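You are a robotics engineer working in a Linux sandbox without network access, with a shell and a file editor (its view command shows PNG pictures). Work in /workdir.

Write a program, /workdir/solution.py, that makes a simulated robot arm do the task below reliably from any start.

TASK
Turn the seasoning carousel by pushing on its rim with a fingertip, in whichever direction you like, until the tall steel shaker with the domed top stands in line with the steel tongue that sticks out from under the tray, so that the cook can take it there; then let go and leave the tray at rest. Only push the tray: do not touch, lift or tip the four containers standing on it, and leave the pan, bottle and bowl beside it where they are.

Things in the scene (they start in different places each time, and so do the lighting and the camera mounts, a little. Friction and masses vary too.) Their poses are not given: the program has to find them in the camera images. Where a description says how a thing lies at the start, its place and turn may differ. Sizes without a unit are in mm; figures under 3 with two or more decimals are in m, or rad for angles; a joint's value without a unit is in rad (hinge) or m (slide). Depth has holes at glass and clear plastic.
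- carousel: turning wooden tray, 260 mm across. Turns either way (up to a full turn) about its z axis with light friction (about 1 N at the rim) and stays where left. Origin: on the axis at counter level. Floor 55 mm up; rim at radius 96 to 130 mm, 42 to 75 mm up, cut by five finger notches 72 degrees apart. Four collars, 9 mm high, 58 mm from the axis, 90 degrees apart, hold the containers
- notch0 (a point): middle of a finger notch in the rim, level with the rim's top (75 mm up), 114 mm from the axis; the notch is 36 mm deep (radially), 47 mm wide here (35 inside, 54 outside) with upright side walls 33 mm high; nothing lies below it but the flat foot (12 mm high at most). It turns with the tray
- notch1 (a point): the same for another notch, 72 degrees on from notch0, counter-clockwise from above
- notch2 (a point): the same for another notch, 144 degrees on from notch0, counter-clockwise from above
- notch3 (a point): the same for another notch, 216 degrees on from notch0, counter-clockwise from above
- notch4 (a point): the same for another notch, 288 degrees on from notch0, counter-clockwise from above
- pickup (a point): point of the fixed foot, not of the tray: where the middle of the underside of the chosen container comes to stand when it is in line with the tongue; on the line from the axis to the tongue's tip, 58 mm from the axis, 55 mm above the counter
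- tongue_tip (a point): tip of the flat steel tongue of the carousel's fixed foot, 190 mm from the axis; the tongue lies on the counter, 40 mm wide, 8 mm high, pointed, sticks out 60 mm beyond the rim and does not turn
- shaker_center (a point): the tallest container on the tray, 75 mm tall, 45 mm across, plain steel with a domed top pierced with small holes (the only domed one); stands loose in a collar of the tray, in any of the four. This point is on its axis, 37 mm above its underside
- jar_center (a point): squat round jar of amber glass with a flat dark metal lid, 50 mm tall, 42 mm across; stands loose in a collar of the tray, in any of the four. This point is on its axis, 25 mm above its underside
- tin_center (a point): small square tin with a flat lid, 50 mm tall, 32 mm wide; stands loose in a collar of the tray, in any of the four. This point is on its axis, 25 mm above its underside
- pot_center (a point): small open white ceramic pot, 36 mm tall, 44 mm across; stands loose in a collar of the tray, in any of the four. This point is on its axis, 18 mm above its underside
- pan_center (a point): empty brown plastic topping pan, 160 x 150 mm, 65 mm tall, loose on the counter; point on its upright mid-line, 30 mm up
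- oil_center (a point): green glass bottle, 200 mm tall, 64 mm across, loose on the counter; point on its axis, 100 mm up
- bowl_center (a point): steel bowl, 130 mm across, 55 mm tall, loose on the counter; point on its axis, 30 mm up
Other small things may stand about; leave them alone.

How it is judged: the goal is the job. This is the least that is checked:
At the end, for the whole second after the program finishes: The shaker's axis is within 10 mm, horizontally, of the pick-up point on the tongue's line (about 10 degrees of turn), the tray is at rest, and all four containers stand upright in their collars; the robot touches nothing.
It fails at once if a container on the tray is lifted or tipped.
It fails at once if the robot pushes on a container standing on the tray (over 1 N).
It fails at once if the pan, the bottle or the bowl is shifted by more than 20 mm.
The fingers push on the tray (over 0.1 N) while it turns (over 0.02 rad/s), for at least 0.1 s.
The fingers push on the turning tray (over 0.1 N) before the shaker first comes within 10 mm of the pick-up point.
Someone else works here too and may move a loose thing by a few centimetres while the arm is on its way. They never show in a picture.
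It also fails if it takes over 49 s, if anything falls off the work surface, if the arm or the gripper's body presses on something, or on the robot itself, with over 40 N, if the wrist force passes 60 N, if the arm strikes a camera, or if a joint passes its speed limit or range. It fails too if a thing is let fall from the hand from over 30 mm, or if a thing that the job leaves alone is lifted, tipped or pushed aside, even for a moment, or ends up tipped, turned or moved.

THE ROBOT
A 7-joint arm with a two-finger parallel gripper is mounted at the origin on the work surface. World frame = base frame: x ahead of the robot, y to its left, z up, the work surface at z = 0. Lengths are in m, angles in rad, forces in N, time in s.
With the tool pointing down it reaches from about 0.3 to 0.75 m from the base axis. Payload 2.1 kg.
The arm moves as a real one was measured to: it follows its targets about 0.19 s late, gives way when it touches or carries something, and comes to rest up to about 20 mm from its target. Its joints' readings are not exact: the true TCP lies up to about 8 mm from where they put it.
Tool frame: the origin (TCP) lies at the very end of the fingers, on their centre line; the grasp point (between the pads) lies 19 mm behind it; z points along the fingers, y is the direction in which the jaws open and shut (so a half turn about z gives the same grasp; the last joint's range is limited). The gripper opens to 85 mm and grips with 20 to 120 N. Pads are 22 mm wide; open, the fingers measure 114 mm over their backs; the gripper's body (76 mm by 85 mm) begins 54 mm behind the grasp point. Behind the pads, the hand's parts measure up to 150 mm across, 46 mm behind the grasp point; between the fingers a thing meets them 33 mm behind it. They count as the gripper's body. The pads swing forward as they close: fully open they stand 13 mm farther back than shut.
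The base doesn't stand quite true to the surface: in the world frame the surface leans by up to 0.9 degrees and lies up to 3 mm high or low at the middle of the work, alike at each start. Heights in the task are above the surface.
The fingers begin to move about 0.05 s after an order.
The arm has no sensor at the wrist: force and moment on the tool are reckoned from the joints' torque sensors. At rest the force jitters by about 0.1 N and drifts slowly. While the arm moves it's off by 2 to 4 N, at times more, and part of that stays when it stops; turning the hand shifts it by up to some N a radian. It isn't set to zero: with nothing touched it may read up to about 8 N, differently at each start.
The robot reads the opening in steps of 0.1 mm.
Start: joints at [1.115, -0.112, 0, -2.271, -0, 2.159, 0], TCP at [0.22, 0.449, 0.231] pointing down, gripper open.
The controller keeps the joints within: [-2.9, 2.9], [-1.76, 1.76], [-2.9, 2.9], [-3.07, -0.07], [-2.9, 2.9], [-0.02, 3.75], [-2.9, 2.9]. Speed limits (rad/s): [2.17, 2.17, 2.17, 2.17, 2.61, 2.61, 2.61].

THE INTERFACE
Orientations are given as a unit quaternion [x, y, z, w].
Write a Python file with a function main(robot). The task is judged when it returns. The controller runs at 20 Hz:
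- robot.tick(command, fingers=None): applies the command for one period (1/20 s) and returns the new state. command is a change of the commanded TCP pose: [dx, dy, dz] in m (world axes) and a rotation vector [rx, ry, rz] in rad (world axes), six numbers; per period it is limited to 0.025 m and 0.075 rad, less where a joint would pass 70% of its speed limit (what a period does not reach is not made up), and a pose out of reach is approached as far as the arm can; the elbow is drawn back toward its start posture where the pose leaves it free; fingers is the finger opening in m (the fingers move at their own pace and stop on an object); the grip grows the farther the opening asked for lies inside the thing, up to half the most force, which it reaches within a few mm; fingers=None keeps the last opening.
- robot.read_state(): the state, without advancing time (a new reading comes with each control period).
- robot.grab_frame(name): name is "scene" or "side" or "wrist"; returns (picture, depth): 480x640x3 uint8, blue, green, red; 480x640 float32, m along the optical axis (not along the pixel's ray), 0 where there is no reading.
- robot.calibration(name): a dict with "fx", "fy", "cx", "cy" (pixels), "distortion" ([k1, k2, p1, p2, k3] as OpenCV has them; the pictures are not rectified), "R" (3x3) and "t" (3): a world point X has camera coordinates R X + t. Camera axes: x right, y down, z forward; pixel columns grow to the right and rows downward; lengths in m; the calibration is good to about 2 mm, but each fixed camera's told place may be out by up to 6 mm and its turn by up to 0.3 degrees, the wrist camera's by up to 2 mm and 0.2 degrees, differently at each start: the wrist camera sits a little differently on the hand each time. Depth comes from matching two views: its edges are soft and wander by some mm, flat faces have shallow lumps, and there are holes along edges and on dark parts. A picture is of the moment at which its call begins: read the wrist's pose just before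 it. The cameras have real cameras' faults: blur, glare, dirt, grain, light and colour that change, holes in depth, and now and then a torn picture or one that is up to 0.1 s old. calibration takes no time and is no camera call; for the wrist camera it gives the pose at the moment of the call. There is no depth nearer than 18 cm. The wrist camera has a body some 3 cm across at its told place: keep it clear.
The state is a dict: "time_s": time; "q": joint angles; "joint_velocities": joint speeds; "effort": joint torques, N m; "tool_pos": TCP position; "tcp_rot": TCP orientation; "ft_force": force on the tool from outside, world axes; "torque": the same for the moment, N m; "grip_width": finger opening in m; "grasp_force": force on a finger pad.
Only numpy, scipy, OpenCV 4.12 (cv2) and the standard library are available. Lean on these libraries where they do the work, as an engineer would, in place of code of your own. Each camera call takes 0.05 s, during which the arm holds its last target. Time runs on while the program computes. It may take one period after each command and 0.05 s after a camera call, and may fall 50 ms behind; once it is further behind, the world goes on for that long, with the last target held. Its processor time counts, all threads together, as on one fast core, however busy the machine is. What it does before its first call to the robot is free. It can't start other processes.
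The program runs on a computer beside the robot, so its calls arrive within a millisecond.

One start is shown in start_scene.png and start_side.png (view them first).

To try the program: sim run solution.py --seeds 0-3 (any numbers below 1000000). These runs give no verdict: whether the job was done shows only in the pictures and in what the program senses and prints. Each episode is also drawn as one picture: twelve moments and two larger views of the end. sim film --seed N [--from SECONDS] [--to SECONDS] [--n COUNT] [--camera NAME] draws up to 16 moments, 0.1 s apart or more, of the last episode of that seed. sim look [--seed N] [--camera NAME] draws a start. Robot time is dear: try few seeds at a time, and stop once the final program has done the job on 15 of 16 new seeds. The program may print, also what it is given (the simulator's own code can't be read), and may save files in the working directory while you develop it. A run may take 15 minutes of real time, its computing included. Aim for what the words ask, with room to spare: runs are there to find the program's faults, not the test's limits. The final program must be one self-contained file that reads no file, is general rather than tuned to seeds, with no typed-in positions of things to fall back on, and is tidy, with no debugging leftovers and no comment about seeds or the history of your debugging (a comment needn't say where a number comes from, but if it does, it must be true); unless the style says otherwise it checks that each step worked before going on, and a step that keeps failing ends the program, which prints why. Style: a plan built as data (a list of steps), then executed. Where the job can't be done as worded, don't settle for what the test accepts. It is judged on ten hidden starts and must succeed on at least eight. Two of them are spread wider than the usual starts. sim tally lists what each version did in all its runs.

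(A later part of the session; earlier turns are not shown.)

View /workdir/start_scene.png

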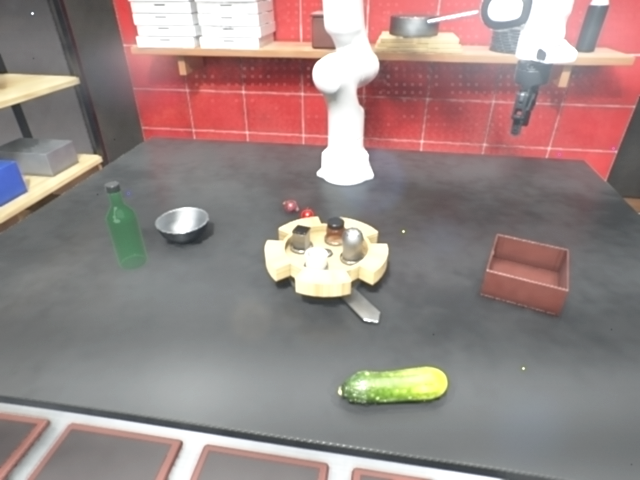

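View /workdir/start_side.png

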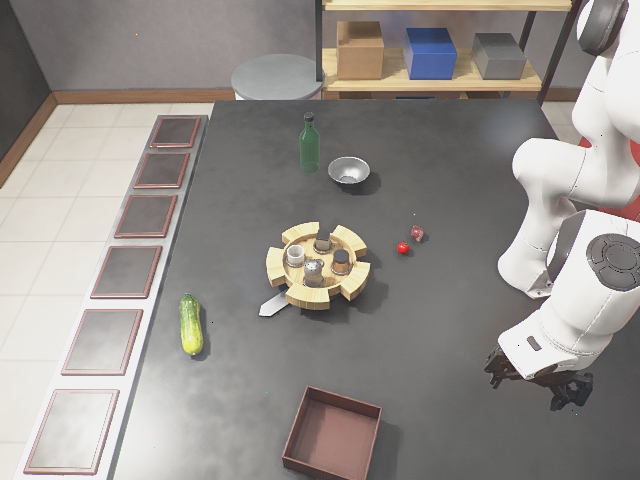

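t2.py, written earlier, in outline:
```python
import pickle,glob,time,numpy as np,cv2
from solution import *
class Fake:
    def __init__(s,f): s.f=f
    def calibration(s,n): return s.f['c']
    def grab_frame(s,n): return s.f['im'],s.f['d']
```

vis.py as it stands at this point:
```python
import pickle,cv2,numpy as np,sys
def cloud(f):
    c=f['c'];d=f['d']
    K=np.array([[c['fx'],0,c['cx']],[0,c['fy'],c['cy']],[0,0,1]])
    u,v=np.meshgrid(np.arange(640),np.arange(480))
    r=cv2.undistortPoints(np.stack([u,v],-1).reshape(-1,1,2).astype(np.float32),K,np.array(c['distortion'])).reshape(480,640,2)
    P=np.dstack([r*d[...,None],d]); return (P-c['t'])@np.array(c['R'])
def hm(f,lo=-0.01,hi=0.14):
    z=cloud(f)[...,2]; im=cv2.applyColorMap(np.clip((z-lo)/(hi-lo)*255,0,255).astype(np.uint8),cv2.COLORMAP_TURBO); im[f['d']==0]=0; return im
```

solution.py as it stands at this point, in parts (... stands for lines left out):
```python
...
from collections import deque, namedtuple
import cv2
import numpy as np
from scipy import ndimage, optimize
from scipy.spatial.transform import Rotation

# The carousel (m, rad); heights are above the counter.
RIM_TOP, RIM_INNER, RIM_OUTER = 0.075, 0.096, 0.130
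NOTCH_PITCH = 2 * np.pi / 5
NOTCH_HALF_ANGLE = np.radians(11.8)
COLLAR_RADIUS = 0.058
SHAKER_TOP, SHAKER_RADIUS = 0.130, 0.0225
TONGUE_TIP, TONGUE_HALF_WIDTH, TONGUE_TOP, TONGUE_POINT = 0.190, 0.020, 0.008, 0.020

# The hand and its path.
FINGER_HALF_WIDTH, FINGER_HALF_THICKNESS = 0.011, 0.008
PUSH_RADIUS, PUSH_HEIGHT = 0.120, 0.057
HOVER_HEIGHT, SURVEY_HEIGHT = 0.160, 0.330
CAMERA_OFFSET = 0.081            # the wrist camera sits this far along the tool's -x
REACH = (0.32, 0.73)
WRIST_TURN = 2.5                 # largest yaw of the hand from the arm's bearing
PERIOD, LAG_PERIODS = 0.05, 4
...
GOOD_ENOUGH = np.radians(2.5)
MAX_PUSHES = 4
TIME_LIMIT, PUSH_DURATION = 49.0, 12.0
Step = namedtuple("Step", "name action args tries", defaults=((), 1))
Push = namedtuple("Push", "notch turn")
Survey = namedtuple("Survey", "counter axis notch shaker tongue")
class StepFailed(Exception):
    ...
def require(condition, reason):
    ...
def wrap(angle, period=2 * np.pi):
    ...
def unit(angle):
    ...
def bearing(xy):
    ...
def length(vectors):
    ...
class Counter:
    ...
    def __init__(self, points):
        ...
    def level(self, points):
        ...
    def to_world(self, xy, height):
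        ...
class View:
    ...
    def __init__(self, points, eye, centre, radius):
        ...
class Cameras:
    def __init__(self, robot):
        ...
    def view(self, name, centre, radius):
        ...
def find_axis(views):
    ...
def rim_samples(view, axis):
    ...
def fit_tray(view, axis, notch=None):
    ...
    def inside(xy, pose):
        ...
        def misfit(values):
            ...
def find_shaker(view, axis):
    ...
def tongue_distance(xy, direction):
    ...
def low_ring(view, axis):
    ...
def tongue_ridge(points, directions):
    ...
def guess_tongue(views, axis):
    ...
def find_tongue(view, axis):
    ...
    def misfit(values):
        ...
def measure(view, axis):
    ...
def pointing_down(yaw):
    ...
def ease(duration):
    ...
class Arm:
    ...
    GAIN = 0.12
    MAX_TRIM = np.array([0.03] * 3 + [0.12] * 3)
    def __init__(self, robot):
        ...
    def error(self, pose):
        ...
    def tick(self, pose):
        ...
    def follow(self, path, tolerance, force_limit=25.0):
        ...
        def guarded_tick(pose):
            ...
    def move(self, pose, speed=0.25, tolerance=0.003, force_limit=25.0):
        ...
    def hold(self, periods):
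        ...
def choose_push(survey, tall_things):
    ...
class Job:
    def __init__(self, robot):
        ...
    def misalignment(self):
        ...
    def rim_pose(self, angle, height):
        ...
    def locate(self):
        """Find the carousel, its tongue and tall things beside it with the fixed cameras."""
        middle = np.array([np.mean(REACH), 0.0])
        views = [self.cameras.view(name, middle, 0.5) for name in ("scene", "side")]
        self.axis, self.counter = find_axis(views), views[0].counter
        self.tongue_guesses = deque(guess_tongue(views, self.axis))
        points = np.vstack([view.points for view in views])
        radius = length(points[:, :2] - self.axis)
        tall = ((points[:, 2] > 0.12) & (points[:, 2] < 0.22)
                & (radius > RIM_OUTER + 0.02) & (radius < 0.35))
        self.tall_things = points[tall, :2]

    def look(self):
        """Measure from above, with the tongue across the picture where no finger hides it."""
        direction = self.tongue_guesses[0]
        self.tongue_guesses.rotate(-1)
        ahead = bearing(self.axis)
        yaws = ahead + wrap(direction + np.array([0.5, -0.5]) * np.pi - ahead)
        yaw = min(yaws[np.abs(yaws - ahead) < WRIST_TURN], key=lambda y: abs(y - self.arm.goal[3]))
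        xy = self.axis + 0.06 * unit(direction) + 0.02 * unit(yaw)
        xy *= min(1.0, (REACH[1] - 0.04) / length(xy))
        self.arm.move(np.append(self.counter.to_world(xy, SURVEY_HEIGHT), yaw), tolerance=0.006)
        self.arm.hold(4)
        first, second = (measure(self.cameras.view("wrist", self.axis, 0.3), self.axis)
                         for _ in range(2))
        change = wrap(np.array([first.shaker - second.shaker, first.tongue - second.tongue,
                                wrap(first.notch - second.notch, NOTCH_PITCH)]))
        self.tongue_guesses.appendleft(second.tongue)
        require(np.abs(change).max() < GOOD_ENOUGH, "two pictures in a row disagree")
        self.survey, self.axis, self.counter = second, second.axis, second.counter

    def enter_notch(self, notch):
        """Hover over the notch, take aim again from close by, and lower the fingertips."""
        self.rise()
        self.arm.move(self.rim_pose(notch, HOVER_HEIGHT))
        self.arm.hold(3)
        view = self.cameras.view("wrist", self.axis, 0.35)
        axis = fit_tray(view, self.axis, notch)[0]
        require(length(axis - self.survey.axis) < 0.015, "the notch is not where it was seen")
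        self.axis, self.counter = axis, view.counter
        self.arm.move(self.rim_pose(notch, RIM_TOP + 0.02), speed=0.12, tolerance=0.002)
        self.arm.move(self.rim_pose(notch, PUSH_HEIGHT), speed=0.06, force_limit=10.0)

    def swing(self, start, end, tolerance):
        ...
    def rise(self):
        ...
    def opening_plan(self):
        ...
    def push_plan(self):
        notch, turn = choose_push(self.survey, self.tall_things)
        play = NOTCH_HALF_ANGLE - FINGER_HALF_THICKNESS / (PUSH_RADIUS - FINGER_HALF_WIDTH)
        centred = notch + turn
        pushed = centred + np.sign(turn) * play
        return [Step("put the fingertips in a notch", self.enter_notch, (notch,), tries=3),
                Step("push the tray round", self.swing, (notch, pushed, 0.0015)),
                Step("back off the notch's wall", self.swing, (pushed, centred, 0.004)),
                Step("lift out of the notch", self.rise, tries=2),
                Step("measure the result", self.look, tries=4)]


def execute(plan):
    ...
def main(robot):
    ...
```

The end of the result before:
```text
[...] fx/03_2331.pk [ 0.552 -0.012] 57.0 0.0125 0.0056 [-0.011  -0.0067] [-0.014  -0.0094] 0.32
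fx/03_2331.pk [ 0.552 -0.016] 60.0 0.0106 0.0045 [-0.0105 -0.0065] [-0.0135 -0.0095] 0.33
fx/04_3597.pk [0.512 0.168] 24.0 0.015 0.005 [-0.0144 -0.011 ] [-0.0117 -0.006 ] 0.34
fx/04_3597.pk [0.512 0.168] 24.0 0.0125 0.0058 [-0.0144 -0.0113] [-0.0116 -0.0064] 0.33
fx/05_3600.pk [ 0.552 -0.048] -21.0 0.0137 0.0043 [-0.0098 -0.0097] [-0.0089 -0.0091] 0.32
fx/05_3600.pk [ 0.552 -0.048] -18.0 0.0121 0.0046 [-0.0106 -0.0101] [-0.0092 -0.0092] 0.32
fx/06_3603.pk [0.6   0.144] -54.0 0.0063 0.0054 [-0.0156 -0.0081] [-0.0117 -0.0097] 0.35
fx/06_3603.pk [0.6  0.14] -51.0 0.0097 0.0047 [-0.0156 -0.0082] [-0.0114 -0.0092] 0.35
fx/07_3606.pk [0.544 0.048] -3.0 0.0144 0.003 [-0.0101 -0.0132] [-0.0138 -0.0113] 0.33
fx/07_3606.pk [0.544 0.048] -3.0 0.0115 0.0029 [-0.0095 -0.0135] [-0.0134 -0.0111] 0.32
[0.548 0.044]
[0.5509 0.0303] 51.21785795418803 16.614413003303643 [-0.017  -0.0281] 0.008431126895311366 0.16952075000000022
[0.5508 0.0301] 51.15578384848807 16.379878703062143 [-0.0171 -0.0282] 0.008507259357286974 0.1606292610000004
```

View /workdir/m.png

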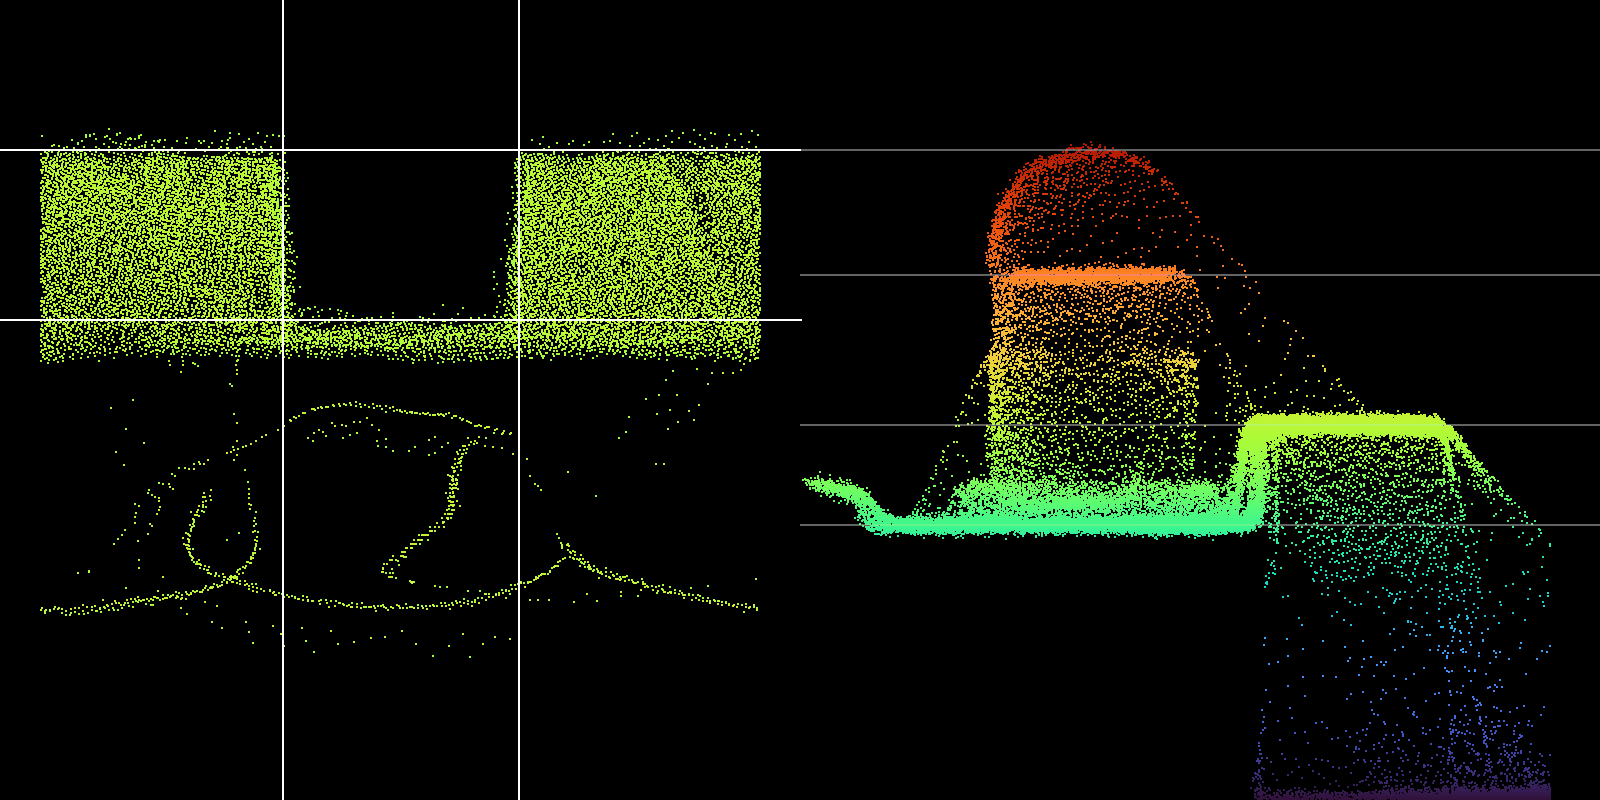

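```bash
cd /workdir; python3 - <<'E'
s=open('solution.py').read()
s=s.replace('for name in ("scene", "side")]','for name in ("scene", "side") * 2]')
s=s.replace('length(axis - self.survey.axis) < 0.015','length(axis - self.survey.axis) < 0.025')
s=s.replace('''        self.tongue_guesses.appendleft(second.tongue)
''','''        self.tongue_guesses.appendleft(second.tongue)
        require(abs(wrap(second.tongue - direction)) < np.radians(30), "the tongue is seen askew")
''')
s=s.replace('np.radians(11.8)','np.radians(11.5)')
open('solution.py','w').write(s)
E
cat > wrap.txt <<'E'

_main=main
def main(robot):
    import pickle,os,time
    np.set_printoptions(precision=4,suppress=True,linewidth=200)
    rec=dict(frames=[],log=[])
    class R:
        def tick(s,c,f=None):
            st=robot.tick(c,f); rec['log'].append((st,np.array(c))); return st
        def read_state(s): return robot.read_state()
        def calibration(s,n): s.c=robot.calibration(n); return s.c
        def grab_frame(s,n):
            st=robot.read_state(); im,d=robot.grab_frame(n); rec['frames'].append(dict(n=n,c=s.c,im=im,d=d,s=st)); return im,d
    def wrapm(name):
        f=getattr(Job,name)
        def g(self,*a):
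            try: f(self,*a)
            finally:
                sv=self.survey; st=robot.read_state()
                x=''
                if name=='look' and sv: x=np.degrees([sv.notch,sv.shaker,wrap(sv.tongue)]).round(1)
                if name=='swing': x=np.degrees(a[:2]).round(1),(self.arm.error(self.arm.goal)*1000).round(1)
                if name!='rise': print(f"  [{st['time_s']:.1f}] {name}",self.axis,x)
        setattr(Job,name,g)
    for n in ('locate','look','enter_notch','swing','rise'): wrapm(n)
    try: _main(R())
    finally:
        f=f'rec/{int(time.time())%100000}_{os.getpid()}.pk'; print(f); pickle.dump(rec,open(f,'wb'))
E
mkdir -p rec; cat solution.py wrap.txt > dev.py; sim run dev.py --seeds 1-2
```

```text
seed 1: ran (22.09 s, 0.59 s of it while the program computed)
  peaks (forces smoothed over 0.04 s; joint_speed as a share of its limit): {'wrist_N': 2.43, 'joint_speed': 0.63}
  printed:
      [0.3] locate [ 0.552 -0.012] 
      [4.1] look [ 0.5448 -0.032 ] [ 61.6 -81.3  55.8]
    Pushing: the shaker is 137.1 degrees from the tongue
      [9.4] enter_notch [ 0.5456 -0.0259] 
      [15.1] swing [ 0.5456 -0.0259] (array([133.6, 278. ]), array([-1.3, -0.1,  0.6,  0.3, -0.4, -6.8]))
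      [16.0] swing [ 0.5456 -0.0259] (array([278. , 270.7]), array([ -1.1,   2.5,   2.8,  -1.8, -16.2,  -4.7]))
      [20.8] look [ 0.5449 -0.0319] [54.7 54.7 55.8]
    Done: the shaker is 1.1 degrees from the tongue
    rec/14293_4873.pk
seed 2: ran (34.29 s, 1.04 s of it while the program computed)
  peaks (forces smoothed over 0.04 s; joint_speed as a share of its limit): {'wrist_N': 2.41, 'joint_speed': 0.64}
  printed:
      [0.4] locate [ 0.532 -0.032] 
      [4.4] look [ 0.5239 -0.0478] [  10.6 -116.   -52.9]
    Pushing: the shaker is 63.1 degrees from the tongue
      [10.5] enter_notch [ 0.5254 -0.0459] 
      [14.6] swing [ 0.5254 -0.0459] (array([154.6, 225. ]), array([-2.9,  1. ,  2.2, -1.8, -1.4, -4.9]))
      [16.3] swing [ 0.5254 -0.0459] (array([225. , 217.7]), array([ 2.6, -2. , -2.3, -5.4, -5.1,  3.5]))
      [20.1] look [ 0.5245 -0.0482] [  5.8 -47.9 -53.1]
    Pushing: the shaker is -5.2 degrees from the tongue
      [26.1] enter_notch [ 0.5262 -0.0437] 
      [28.1] swing [ 0.5262 -0.0437] (array([221.8, 209.3]), array([ 2.6, -1.7, -2.3, -3.3, -1.3,  9.1]))
      [29.1] swing [ 0.5262 -0.0437] (array([209.3, 216.6]), array([ 0.5, -0.1,  0.3,  2.2,  1.2, -4.4]))
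      [33.0] look [ 0.5242 -0.0482] [ 70.  -55.3 -52.9]
    Done: the shaker is 2.3 degrees from the tongue
    rec/14310_4875.pk
seed 1 drawn, picture: /workdir/pics/film_11_1.png
seed 2 drawn, picture: /workdir/pics/film_11_2.png
2 run
```

View /workdir/pics/film_11_1.png

```bash
cd /workdir; cat > t3.py <<'E'
from t2 import *
from vis import hm
import sys
np.set_printoptions(precision=1,suppress=True,linewidth=200)
r=pickle.load(open(sys.argv[1],'rb')); ax=np.array(eval(sys.argv[2])); t0,t1=eval(sys.argv[3])
for s,c in r['log']:
    if t0<s['time_s']<t1 and round(s['time_s']*20)%2==0:
        p=s['tool_pos']; R=Rotation.from_quat(s['tcp_rot']); a=bearing(p[:2]-ax)
        print(f"{s['time_s']:.2f} r {1000*length(p[:2]-ax):.1f} a {np.degrees(a)%360:.1f} z {p[2]*1000:.1f} yaw {np.degrees(wrap(bearing(R.apply([1,0,0]))-a-np.pi)):.1f}",s['ft_force'],c*1000)
fs=[f for f in r['frames'] if f['n']=='wrist'][1:4]
cv2.imwrite('m.png',np.vstack([np.hstack([f['im'] for f in fs]),np.hstack([hm(f) for f in fs])]))
E
python3 t3.py rec/14310_4875.pk .5254,-.0459 6,17
```

View /workdir/m.png

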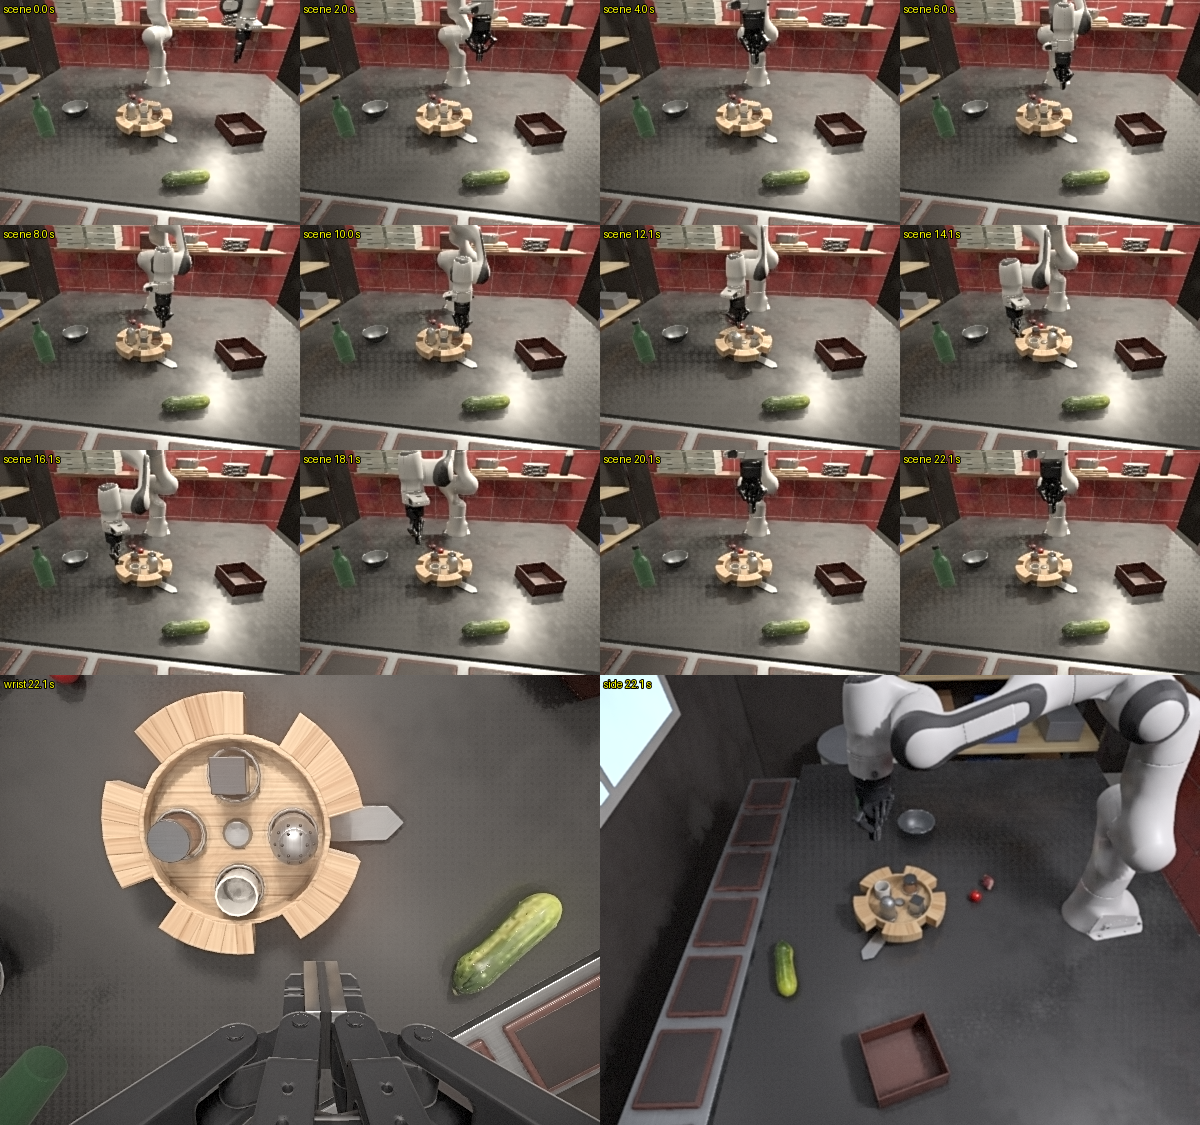

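```text
6.03 r 132.0 a 156.8 z 155.6 yaw -3.8 [-1.7 -0.7 -2.3] [1.9 0.1 0.4 1.3 0.4 3.1]
6.08 r 131.1 a 157.0 z 155.9 yaw -4.1 [-2.7 -0.6 -2.4] [1.8 0.2 0.4 1.3 0.7 3.4]
6.12 r 130.3 a 157.0 z 156.5 yaw -4.1 [-2.7 -1.3 -2.1] [1.7 0.3 0.4 1.3 0.9 3.6]
6.17 r 129.2 a 156.8 z 157.4 yaw -4.0 [-2.2 -0.9 -2.6] [1.6 0.3 0.3 1.3 1.1 3.7]
6.22 r 128.0 a 156.6 z 158.5 yaw -3.8 [-2.  -1.3 -2.2] [1.5 0.4 0.2 1.3 1.4 3.7]
6.28 r 126.6 a 156.3 z 159.7 yaw -3.5 [-2.1 -2.2 -3.2] [1.4 0.4 0.1 1.3 1.7 3.7]
6.33 r 125.1 a 156.0 z 160.8 yaw -3.2 [-2.2 -1.8 -2.5] [ 1.2  0.4 -0.1  1.3  2.   3.7]
6.38 r 123.7 a 155.6 z 161.6 yaw -2.9 [-3.2 -1.  -2.4] [ 1.   0.3 -0.2  1.2  2.4  3.8]
6.42 r 122.3 a 155.3 z 162.1 yaw -2.5 [-2.8 -1.1 -2.1] [ 0.8  0.3 -0.3  1.1  2.6  3.9]
6.47 r 121.0 a 154.9 z 162.4 yaw -2.1 [-3.9 -1.6 -3.1] [ 0.6  0.3 -0.4  1.1  2.7  3.9]
6.53 r 119.9 a 154.5 z 162.3 yaw -1.6 [-3.4 -1.9 -2.5] [ 0.4  0.3 -0.4  1.   2.8  3.7]
6.58 r 118.9 a 154.2 z 161.9 yaw -1.1 [-2.7 -1.3 -2.5] [ 0.2  0.3 -0.4  0.8  2.7  3.4]
6.62 r 118.1 a 153.9 z 161.4 yaw -0.6 [-3.  -0.8 -1.9] [ 0.1  0.2 -0.3  0.7  2.6  3. ]
6.67 r 117.3 a 153.6 z 160.7 yaw -0.1 [-2.4 -1.4 -2.3] [-0.   0.2 -0.3  0.6  2.5  2.6]
6.72 r 116.7 a 153.4 z 160.0 yaw 0.3 [-2.  -0.7 -2.6] [0. 0. 0. 0. 0. 0.]
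6.78 r 116.2 a 153.2 z 159.2 yaw 0.7 [-1.8 -1.7 -2. ] [0. 0. 0. 0. 0. 0.]
6.83 r 115.7 a 153.0 z 158.6 yaw 0.9 [-2.2 -1.4 -1.2] [0. 0. 0. 0. 0. 0.]
6.99 r 115.0 a 152.8 z 157.4 yaw 1.3 [-2.7 -1.1 -1.3] [-0.4  0.2 -1.3  0.3  1.7  1.3]
7.09 r 115.0 a 152.7 z 157.2 yaw 1.4 [-3.1 -1.8 -1.4] [-0.5  0.1 -5.9  0.2  1.3  1. ]
7.19 r 115.8 a 152.7 z 155.5 yaw 1.5 [-3.2 -0.9 -0.3] [-0.5  0.  -8.8  0.2  1.1  0.8]
7.29 r 117.0 a 152.8 z 149.5 yaw 1.5 [-2.4 -1.7 -0.9] [-0.4 -0.  -9.6  0.1  0.2  0.6]
7.39 r 117.0 a 152.6 z 136.7 yaw 1.9 [-1.8 -1.  -1.4] [-0.3 -0.1 -7.7 -0.1 -0.3  0.4]
7.49 r 117.8 a 152.7 z 118.7 yaw 1.9 [-2.3 -1.1 -1.2] [-0.3 -0.1 -3.2 -0.2 -0.3  0.1]
7.59 r 119.3 a 153.1 z 100.8 yaw 1.5 [-1.4 -1.3 -2.1] [-0.1 -0.1 -1.3 -0.1 -0.7 -0.1]
7.69 r 120.3 a 153.4 z 88.5 yaw 1.2 [-2.4 -1.8 -3.4] [ 0.1 -0.1 -0.   0.  -1.7 -0.2]
7.79 r 120.5 a 153.5 z 82.6 yaw 1.2 [-2.3 -0.5 -3.5] [ 0.1 -0.1  1.1  0.1 -2.4 -0.2]
7.89 r 120.1 a 153.3 z 81.7 yaw 1.4 [-1.8 -1.5 -1.8] [ 0.1 -0.1  1.4  0.2 -2.4 -0.2]
7.99 r 119.4 a 153.1 z 82.4 yaw 1.6 [-2.2 -1.8 -1.7] [ 0.  -0.1  1.4  0.1 -2.1 -0.2]
8.09 r 118.6 a 152.8 z 83.9 yaw 1.9 [-2.7 -1.1 -1.6] [-0.1 -0.1  1.3  0.1 -1.7 -0.2]
8.19 r 117.4 a 152.5 z 86.3 yaw 2.2 [-2.3 -1.2 -2.9] [-0.2 -0.1  1.   0.1 -1.1 -0.2]
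8.29 r 115.9 a 152.1 z 89.2 yaw 2.6 [-2.2 -0.9 -2.8] [-0.4 -0.1  0.7  0.  -0.3 -0.2]
8.39 r 114.6 a 151.8 z 91.9 yaw 2.8 [-2.  -1.4 -2.1] [-0.6 -0.1  0.4 -0.   0.5 -0.1]
8.49 r 114.2 a 151.8 z 93.7 yaw 2.8 [-1.5 -2.1 -2.7] [-0.7 -0.1  0.1 -0.1  1.1 -0.1]
8.59 r 114.7 a 152.1 z 94.5 yaw 2.5 [-2.2 -1.8 -3.2] [-0.7 -0.1 -0.1 -0.1  1.4  0. ]
8.69 r 115.8 a 152.4 z 94.7 yaw 2.2 [-2.3 -1.7 -2.6] [-0.6 -0.  -0.1 -0.1  1.5  0.1]
8.79 r 116.9 a 152.7 z 94.5 yaw 1.8 [-1.2 -2.5 -2.8] [-0.4 -0.1 -1.7 -0.1  1.4  0.1]
8.89 r 118.0 a 153.0 z 93.8 yaw 1.5 [-0.9 -1.3 -2.4] [-0.3 -0.1 -3.5 -0.1  1.3  0.1]
8.99 r 120.0 a 153.6 z 92.3 yaw 1.0 [-1.6 -1.  -0.8] [-0.2 -0.1 -4.6 -0.1  0.9  0.1]
9.09 r 123.1 a 154.4 z 89.5 yaw 0.2 [-2.  -0.8 -0.8] [ 0.2 -0.1 -5.1 -0.1  0.2  0.1]
9.19 r 124.9 a 154.8 z 84.0 yaw -0.2 [-2.6 -1.7 -1.4] [ 0.6 -0.1 -4.6 -0.1 -0.3  0. ]
9.29 r 125.4 a 155.0 z 75.8 yaw -0.4 [-2.7 -1.7 -1.3] [ 0.7 -0.1 -3.1 -0.1 -0.2 -0. ]
9.39 r 125.3 a 155.0 z 66.3 yaw -0.4 [-2.1 -2.5 -2.8] [ 0.8 -0.  -1.3 -0.1 -0.2 -0.1]
9.49 r 125.6 a 155.2 z 57.5 yaw -0.6 [-2.6 -1.9 -2. ] [ 0.8 -0.  -0.7 -0.1 -0.4 -0.1]
9.59 r 126.1 a 155.5 z 51.5 yaw -0.8 [-2.2 -0.7 -2. ] [ 0.9  0.   0.2  0.  -0.7 -0.1]
9.69 r 125.6 a 155.4 z 48.9 yaw -0.8 [-2.3 -1.2 -2.2] [ 0.9  0.   0.7  0.1 -1.  -0.1]
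9.79 r 124.0 a 155.0 z 49.1 yaw -0.4 [-2.9 -1.  -2.3] [ 0.7  0.   0.8  0.1 -1.  -0.1]
9.89 r 121.5 a 154.5 z 50.6 yaw 0.2 [-2.8 -2.  -3.7] [ 0.4  0.   0.7  0.1 -0.5 -0. ]
9.99 r 119.4 a 153.9 z 51.9 yaw 0.7 [-2.1 -1.8 -2.2] [ 0.1  0.   0.5  0.1  0.  -0. ]
10.09 r 117.9 a 153.5 z 52.8 yaw 1.1 [-1.9 -1.3 -3.3] [-0.1  0.   0.4  0.   0.4 -0. ]
10.19 r 117.2 a 153.3 z 53.3 yaw 1.3 [-2.4 -1.8 -3. ] [-0.3  0.   0.3  0.   0.7 -0. ]
10.29 r 116.9 a 153.3 z 53.5 yaw 1.3 [-2.5 -1.8 -3.1] [-0.3  0.   0.3  0.   0.8 -0. ]
10.39 r 116.9 a 153.3 z 53.5 yaw 1.3 [-2.4 -1.6 -3. ] [-0.4  0.   0.3  0.   0.8 -0. ]
10.49 r 116.9 a 153.3 z 53.5 yaw 1.3 [-2.6 -1.9 -3.3] [-0.4  0.   0.3  0.   0.8 -0. ]
10.59 r 116.9 a 153.3 z 53.5 yaw 1.3 [-2.5 -1.8 -3. ] [-0.4 -0.1  0.3  0.   0.8  0.9]
10.69 r 116.9 a 153.3 z 53.5 yaw 1.3 [-2.2 -1.7 -3. ] [-0.6 -0.5  0.3  0.   0.8  4.5]
10.79 r 116.8 a 153.4 z 53.5 yaw 1.4 [-2.5 -1.8 -2.9] [-0.8 -0.9  0.3  0.   0.8  8. ]
10.89 r 116.5 a 153.7 z 53.5 yaw 1.6 [-2.1 -2.  -2.8] [-0.9 -1.3  0.3  0.   0.8 11.6]
10.99 r 115.7 a 154.4 z 53.6 yaw 1.9 [-2.1 -2.1 -2.4] [-1.2 -1.7  0.3  0.   0.8 15.1]
11.09 r 114.9 a 155.5 z 53.9 yaw 2.1 [-1.7 -0.7 -1.7] [-1.4 -2.2  0.3 -0.   0.8 18.4]
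11.19 r 114.7 a 156.9 z 54.4 yaw 2.4 [-2.9 -1.2 -2.2] [-1.5 -2.6  0.3 -0.   0.6 21.5]
11.29 r 114.8 a 158.5 z 54.6 yaw 3.0 [-0.4  0.9 -3.7] [-1.5 -3.1  0.2 -0.1  0.2 24.3]
11.39 r 114.8 a 160.7 z 55.0 yaw 3.2 [-1.3  0.8 -2.7] [-1.4 -3.5  0.2 -0.2  0.  26.6]
11.49 r 114.9 a 163.8 z 55.5 yaw 2.8 [-0.4  0.1 -3.8] [-1.2 -3.8  0.2 -0.2 -0.  28.8]
11.59 r 115.4 a 167.6 z 56.3 yaw 2.0 [-0.1  1.1 -3. ] [-1.  -4.   0.1 -0.2 -0.1 30.6]
11.69 r 116.4 a 171.7 z 57.2 yaw 1.1 [-0.5 -0.2 -2.5] [-0.6 -4.   0.1 -0.2 -0.1 32.2]
11.79 r 117.8 a 175.8 z 58.0 yaw 0.4 [-0.3  0.7 -1.7] [-0.2 -4.  -0.  -0.3 -0.1 33.4]
11.89 r 119.2 a 179.8 z 58.6 yaw 0.1 [-0.9  0.6 -2.4] [ 0.3 -4.  -0.1 -0.3 -0.1 34.1]
11.99 r 120.4 a 183.5 z 58.9 yaw 0.0 [ 0.1  0.2 -1.6] [ 0.7 -3.9 -0.2 -0.4 -0.2 34.4]
12.09 r 122.2 a 187.0 z 58.9 yaw 0.4 [-1.9  0.7 -1.9] [ 1.2 -3.9 -0.2 -0.4 -0.1 34.3]
12.19 r 124.4 a 190.3 z 58.9 yaw 1.0 [-0.7 -0.6 -1.7] [ 1.7 -3.8 -0.1 -0.4 -0.1 33.7]
12.29 r 126.2 a 193.3 z 59.4 yaw 1.8 [-0.3  0.3 -2.9] [ 2.2 -3.8 -0.2 -0.4 -0.1 32.6]
12.39 r 127.3 a 196.4 z 60.5 yaw 2.6 [-1.4 -0.2 -3.4] [ 2.6 -3.6 -0.3 -0.3  0.2 31.2]
12.49 r 127.5 a 199.6 z 61.6 yaw 3.1 [-1.6 -0.2 -3.7] [ 2.8 -3.4 -0.4 -0.3  0.3 29.3]
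12.59 r 127.1 a 203.1 z 61.7 yaw 3.1 [-2.6 -1.  -3.8] [ 2.9 -3.1 -0.5 -0.2  0.2 27.2]
12.69 r 126.5 a 206.9 z 61.5 yaw 2.6 [-2.8 -1.4 -1.2] [ 2.8 -2.7 -0.4 -0.  -0.  24.8]
12.79 r 125.5 a 211.0 z 61.3 yaw 1.6 [-3.4 -1.6 -1.5] [ 2.6 -2.1 -0.4  0.2 -0.1 22.1]
12.89 r 124.3 a 215.0 z 60.9 yaw 0.4 [-2.1 -1.2 -2.3] [ 2.2 -1.6 -0.4  0.5 -0.1 19.2]
12.99 r 123.2 a 218.7 z 60.2 yaw -0.6 [-1.8 -0.3 -0.5] [ 1.7 -1.  -0.3  0.8 -0.  16. ]
13.09 r 122.2 a 221.7 z 59.2 yaw -1.4 [-2.  -1.5 -0.9] [ 1.2 -0.6 -0.2  1.1 -0.  12.6]
13.19 r 121.2 a 223.9 z 58.2 yaw -1.7 [-2.3 -1.3 -1.9] [ 0.7 -0.2 -0.1  1.3 -0.1  9. ]
13.29 r 120.2 a 225.4 z 57.2 yaw -1.7 [-0.9 -0.5 -1.1] [ 0.3  0.1  0.   1.3 -0.2  5.2]
13.39 r 119.4 a 226.2 z 56.3 yaw -1.5 [-2.2 -1.7 -1.4] [-0.   0.3  0.1  1.2 -0.3  1.5]
13.49 r 118.7 a 226.6 z 55.8 yaw -1.2 [-2.1 -0.7 -1.2] [-0.3  0.4  0.2  1.  -0.4 -1.2]
13.59 r 118.3 a 226.5 z 55.7 yaw -0.9 [-1.7 -1.2 -2.2] [-0.3  0.3  0.3  0.8 -0.5 -1.3]
13.69 r 117.5 a 226.4 z 55.7 yaw -0.7 [ 0.4 -0.7 -2.5] [-0.3  0.2  0.3  0.5 -0.4 -1.4]
13.79 r 116.6 a 226.2 z 55.8 yaw -0.6 [ 0.3 -1.2 -2.8] [-0.4  0.1  0.3  0.3 -0.3 -1.3]
13.89 r 116.2 a 226.1 z 55.8 yaw -0.5 [ 0.2 -1.4 -2.4] [-0.4  0.   0.3  0.2 -0.3 -1.3]
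13.99 r 116.2 a 226.1 z 55.7 yaw -0.6 [-0.1 -1.  -2.9] [-0.4 -0.   0.3  0.1 -0.2 -1.1]
14.09 r 116.5 a 226.2 z 55.7 yaw -0.7 [ 0.1 -1.2 -2.5] [-0.4  0.   0.3 -0.  -0.2 -1. ]
14.19 r 116.9 a 226.3 z 55.7 yaw -0.9 [ 0.3 -1.2 -2.2] [-0.4  0.1  0.3 -0.1 -0.2 -0.8]
14.29 r 117.2 a 226.3 z 55.7 yaw -1.0 [-0.2 -0.6 -2.7] [-0.4  0.1  0.3 -0.1 -0.2 -0.7]
14.39 r 117.2 a 226.3 z 55.7 yaw -1.0 [ 0.  -0.4 -2.1] [-0.3  0.1  0.3 -0.1 -0.2 -0.6]
14.49 r 117.2 a 226.3 z 55.7 yaw -1.0 [ 0.1 -0.5 -2.3] [-0.3  0.1  0.3 -0.2 -0.2 -0.6]
14.59 r 117.2 a 226.3 z 55.7 yaw -1.0 [ 0.1 -0.2 -2.2] [-0.3  0.1  0.3 -0.2 -0.2 -0.6]
14.69 r 117.2 a 226.3 z 55.8 yaw -1.1 [ 0.1 -0.5 -2.7] [-0.5  0.3  0.3 -0.2 -0.2 -2.2]
14.79 r 117.1 a 226.3 z 55.9 yaw -1.0 [-0.4 -0.6 -3.1] [-1.   0.8  0.2 -0.2 -0.1 -8.2]
14.89 r 117.1 a 226.3 z 56.3 yaw -1.0 [ 0.1 -0.8 -2.5] [ -1.4   1.2   0.2  -0.3  -0.1 -12.8]
14.99 r 117.3 a 225.8 z 56.8 yaw -1.1 [-0.7 -0.8 -2.1] [ -1.6   1.5   0.2  -0.3  -0.1 -16. ]
15.09 r 117.4 a 224.3 z 57.2 yaw -1.0 [-1.4 -1.2 -2.2] [ -1.5   1.5   0.1  -0.4  -0.1 -15.8]
15.19 r 117.5 a 222.1 z 57.5 yaw -0.5 [-0.1 -1.3 -2.4] [ -1.2   1.2   0.1  -0.5  -0.3 -12.5]
15.29 r 117.8 a 219.8 z 58.0 yaw 0.2 [-0.2 -0.7 -2.6] [-0.6  0.6  0.  -0.7 -0.5 -6.9]
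15.39 r 118.4 a 217.8 z 58.6 yaw 0.9 [ 0.3 -1.7 -1.2] [-0.1  0.  -0.  -0.9 -0.6 -1.6]
15.49 r 119.0 a 216.4 z 59.3 yaw 1.4 [-0.5 -0.3 -1.2] [ 0.1 -0.1 -0.1 -1.  -0.7 -0.8]
15.59 r 119.4 a 216.0 z 59.9 yaw 1.4 [-0.5 -1.3 -2.5] [ 0.3 -0.2 -0.2 -1.1 -0.7  0.2]
15.69 r 119.5 a 215.9 z 60.1 yaw 1.3 [ 0.1 -2.  -3.1] [ 0.3 -0.3 -0.3 -1.1 -0.6  0.9]
15.79 r 119.5 a 215.9 z 60.1 yaw 1.2 [-0.3 -2.  -3.1] [ 0.3 -0.3 -0.3 -1.1 -0.6  1.2]
15.89 r 119.5 a 215.9 z 60.1 yaw 1.2 [-0.3 -1.7 -3. ] [ 0.3 -0.3 -0.3 -1.1 -0.6  1.2]
15.99 r 119.4 a 215.9 z 60.1 yaw 1.2 [-0.3 -1.8 -2.8] [ 0.3 -0.3 -0.3 -1.1 -0.6  1.2]
16.09 r 119.5 a 215.9 z 60.1 yaw 1.3 [-0.3 -1.3 -2.5] [ 0.3 -0.3 -0.3 -1.  -0.6  1.2]
16.19 r 119.4 a 216.0 z 60.1 yaw 1.4 [ 0.2 -1.1 -2.3] [ 0.3 -0.3 -0.3 -0.9 -0.7  0.9]
16.29 r 119.3 a 216.1 z 60.1 yaw 1.4 [ 0.2 -1.7 -2.4] [ 0.3 -0.2 -0.3 -0.7 -0.6  0.6]
16.39 r 119.0 a 216.2 z 60.3 yaw 1.4 [-0.3 -1.6 -3. ] [ 0.3 -0.2  2.  -0.6 -0.5  0.3]
16.49 r 119.0 a 216.4 z 60.4 yaw 1.3 [ 0.4 -1.1 -2.3] [ 0.2 -0.2  4.8 -0.4 -0.4  0.1]
16.59 r 118.9 a 216.7 z 61.2 yaw 1.1 [-1.  -0.6 -3. ] [ 0.2 -0.2  7.4 -0.3 -0.3 -0.1]
16.69 r 117.4 a 217.7 z 66.0 yaw 0.1 [-0.8 -1.7 -3.7] [ 0.1 -0.1  9.5 -0.   0.3 -0.2]
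16.79 r 116.4 a 218.3 z 76.2 yaw -0.5 [-0.3 -1.5 -4.4] [-0.2 -0.  10.5  0.3  1.4 -0.2]
16.89 r 115.7 a 218.6 z 93.0 yaw -0.8 [-0.8 -1.4 -3.1] [-0.4 -0.  10.1  0.2  1.3 -0.3]
16.99 r 115.0 a 218.8 z 114.8 yaw -1.0 [-0.5 -1.2 -3.8] [-0.5 -0.   8.1 -0.1  1.1 -0.3]
```

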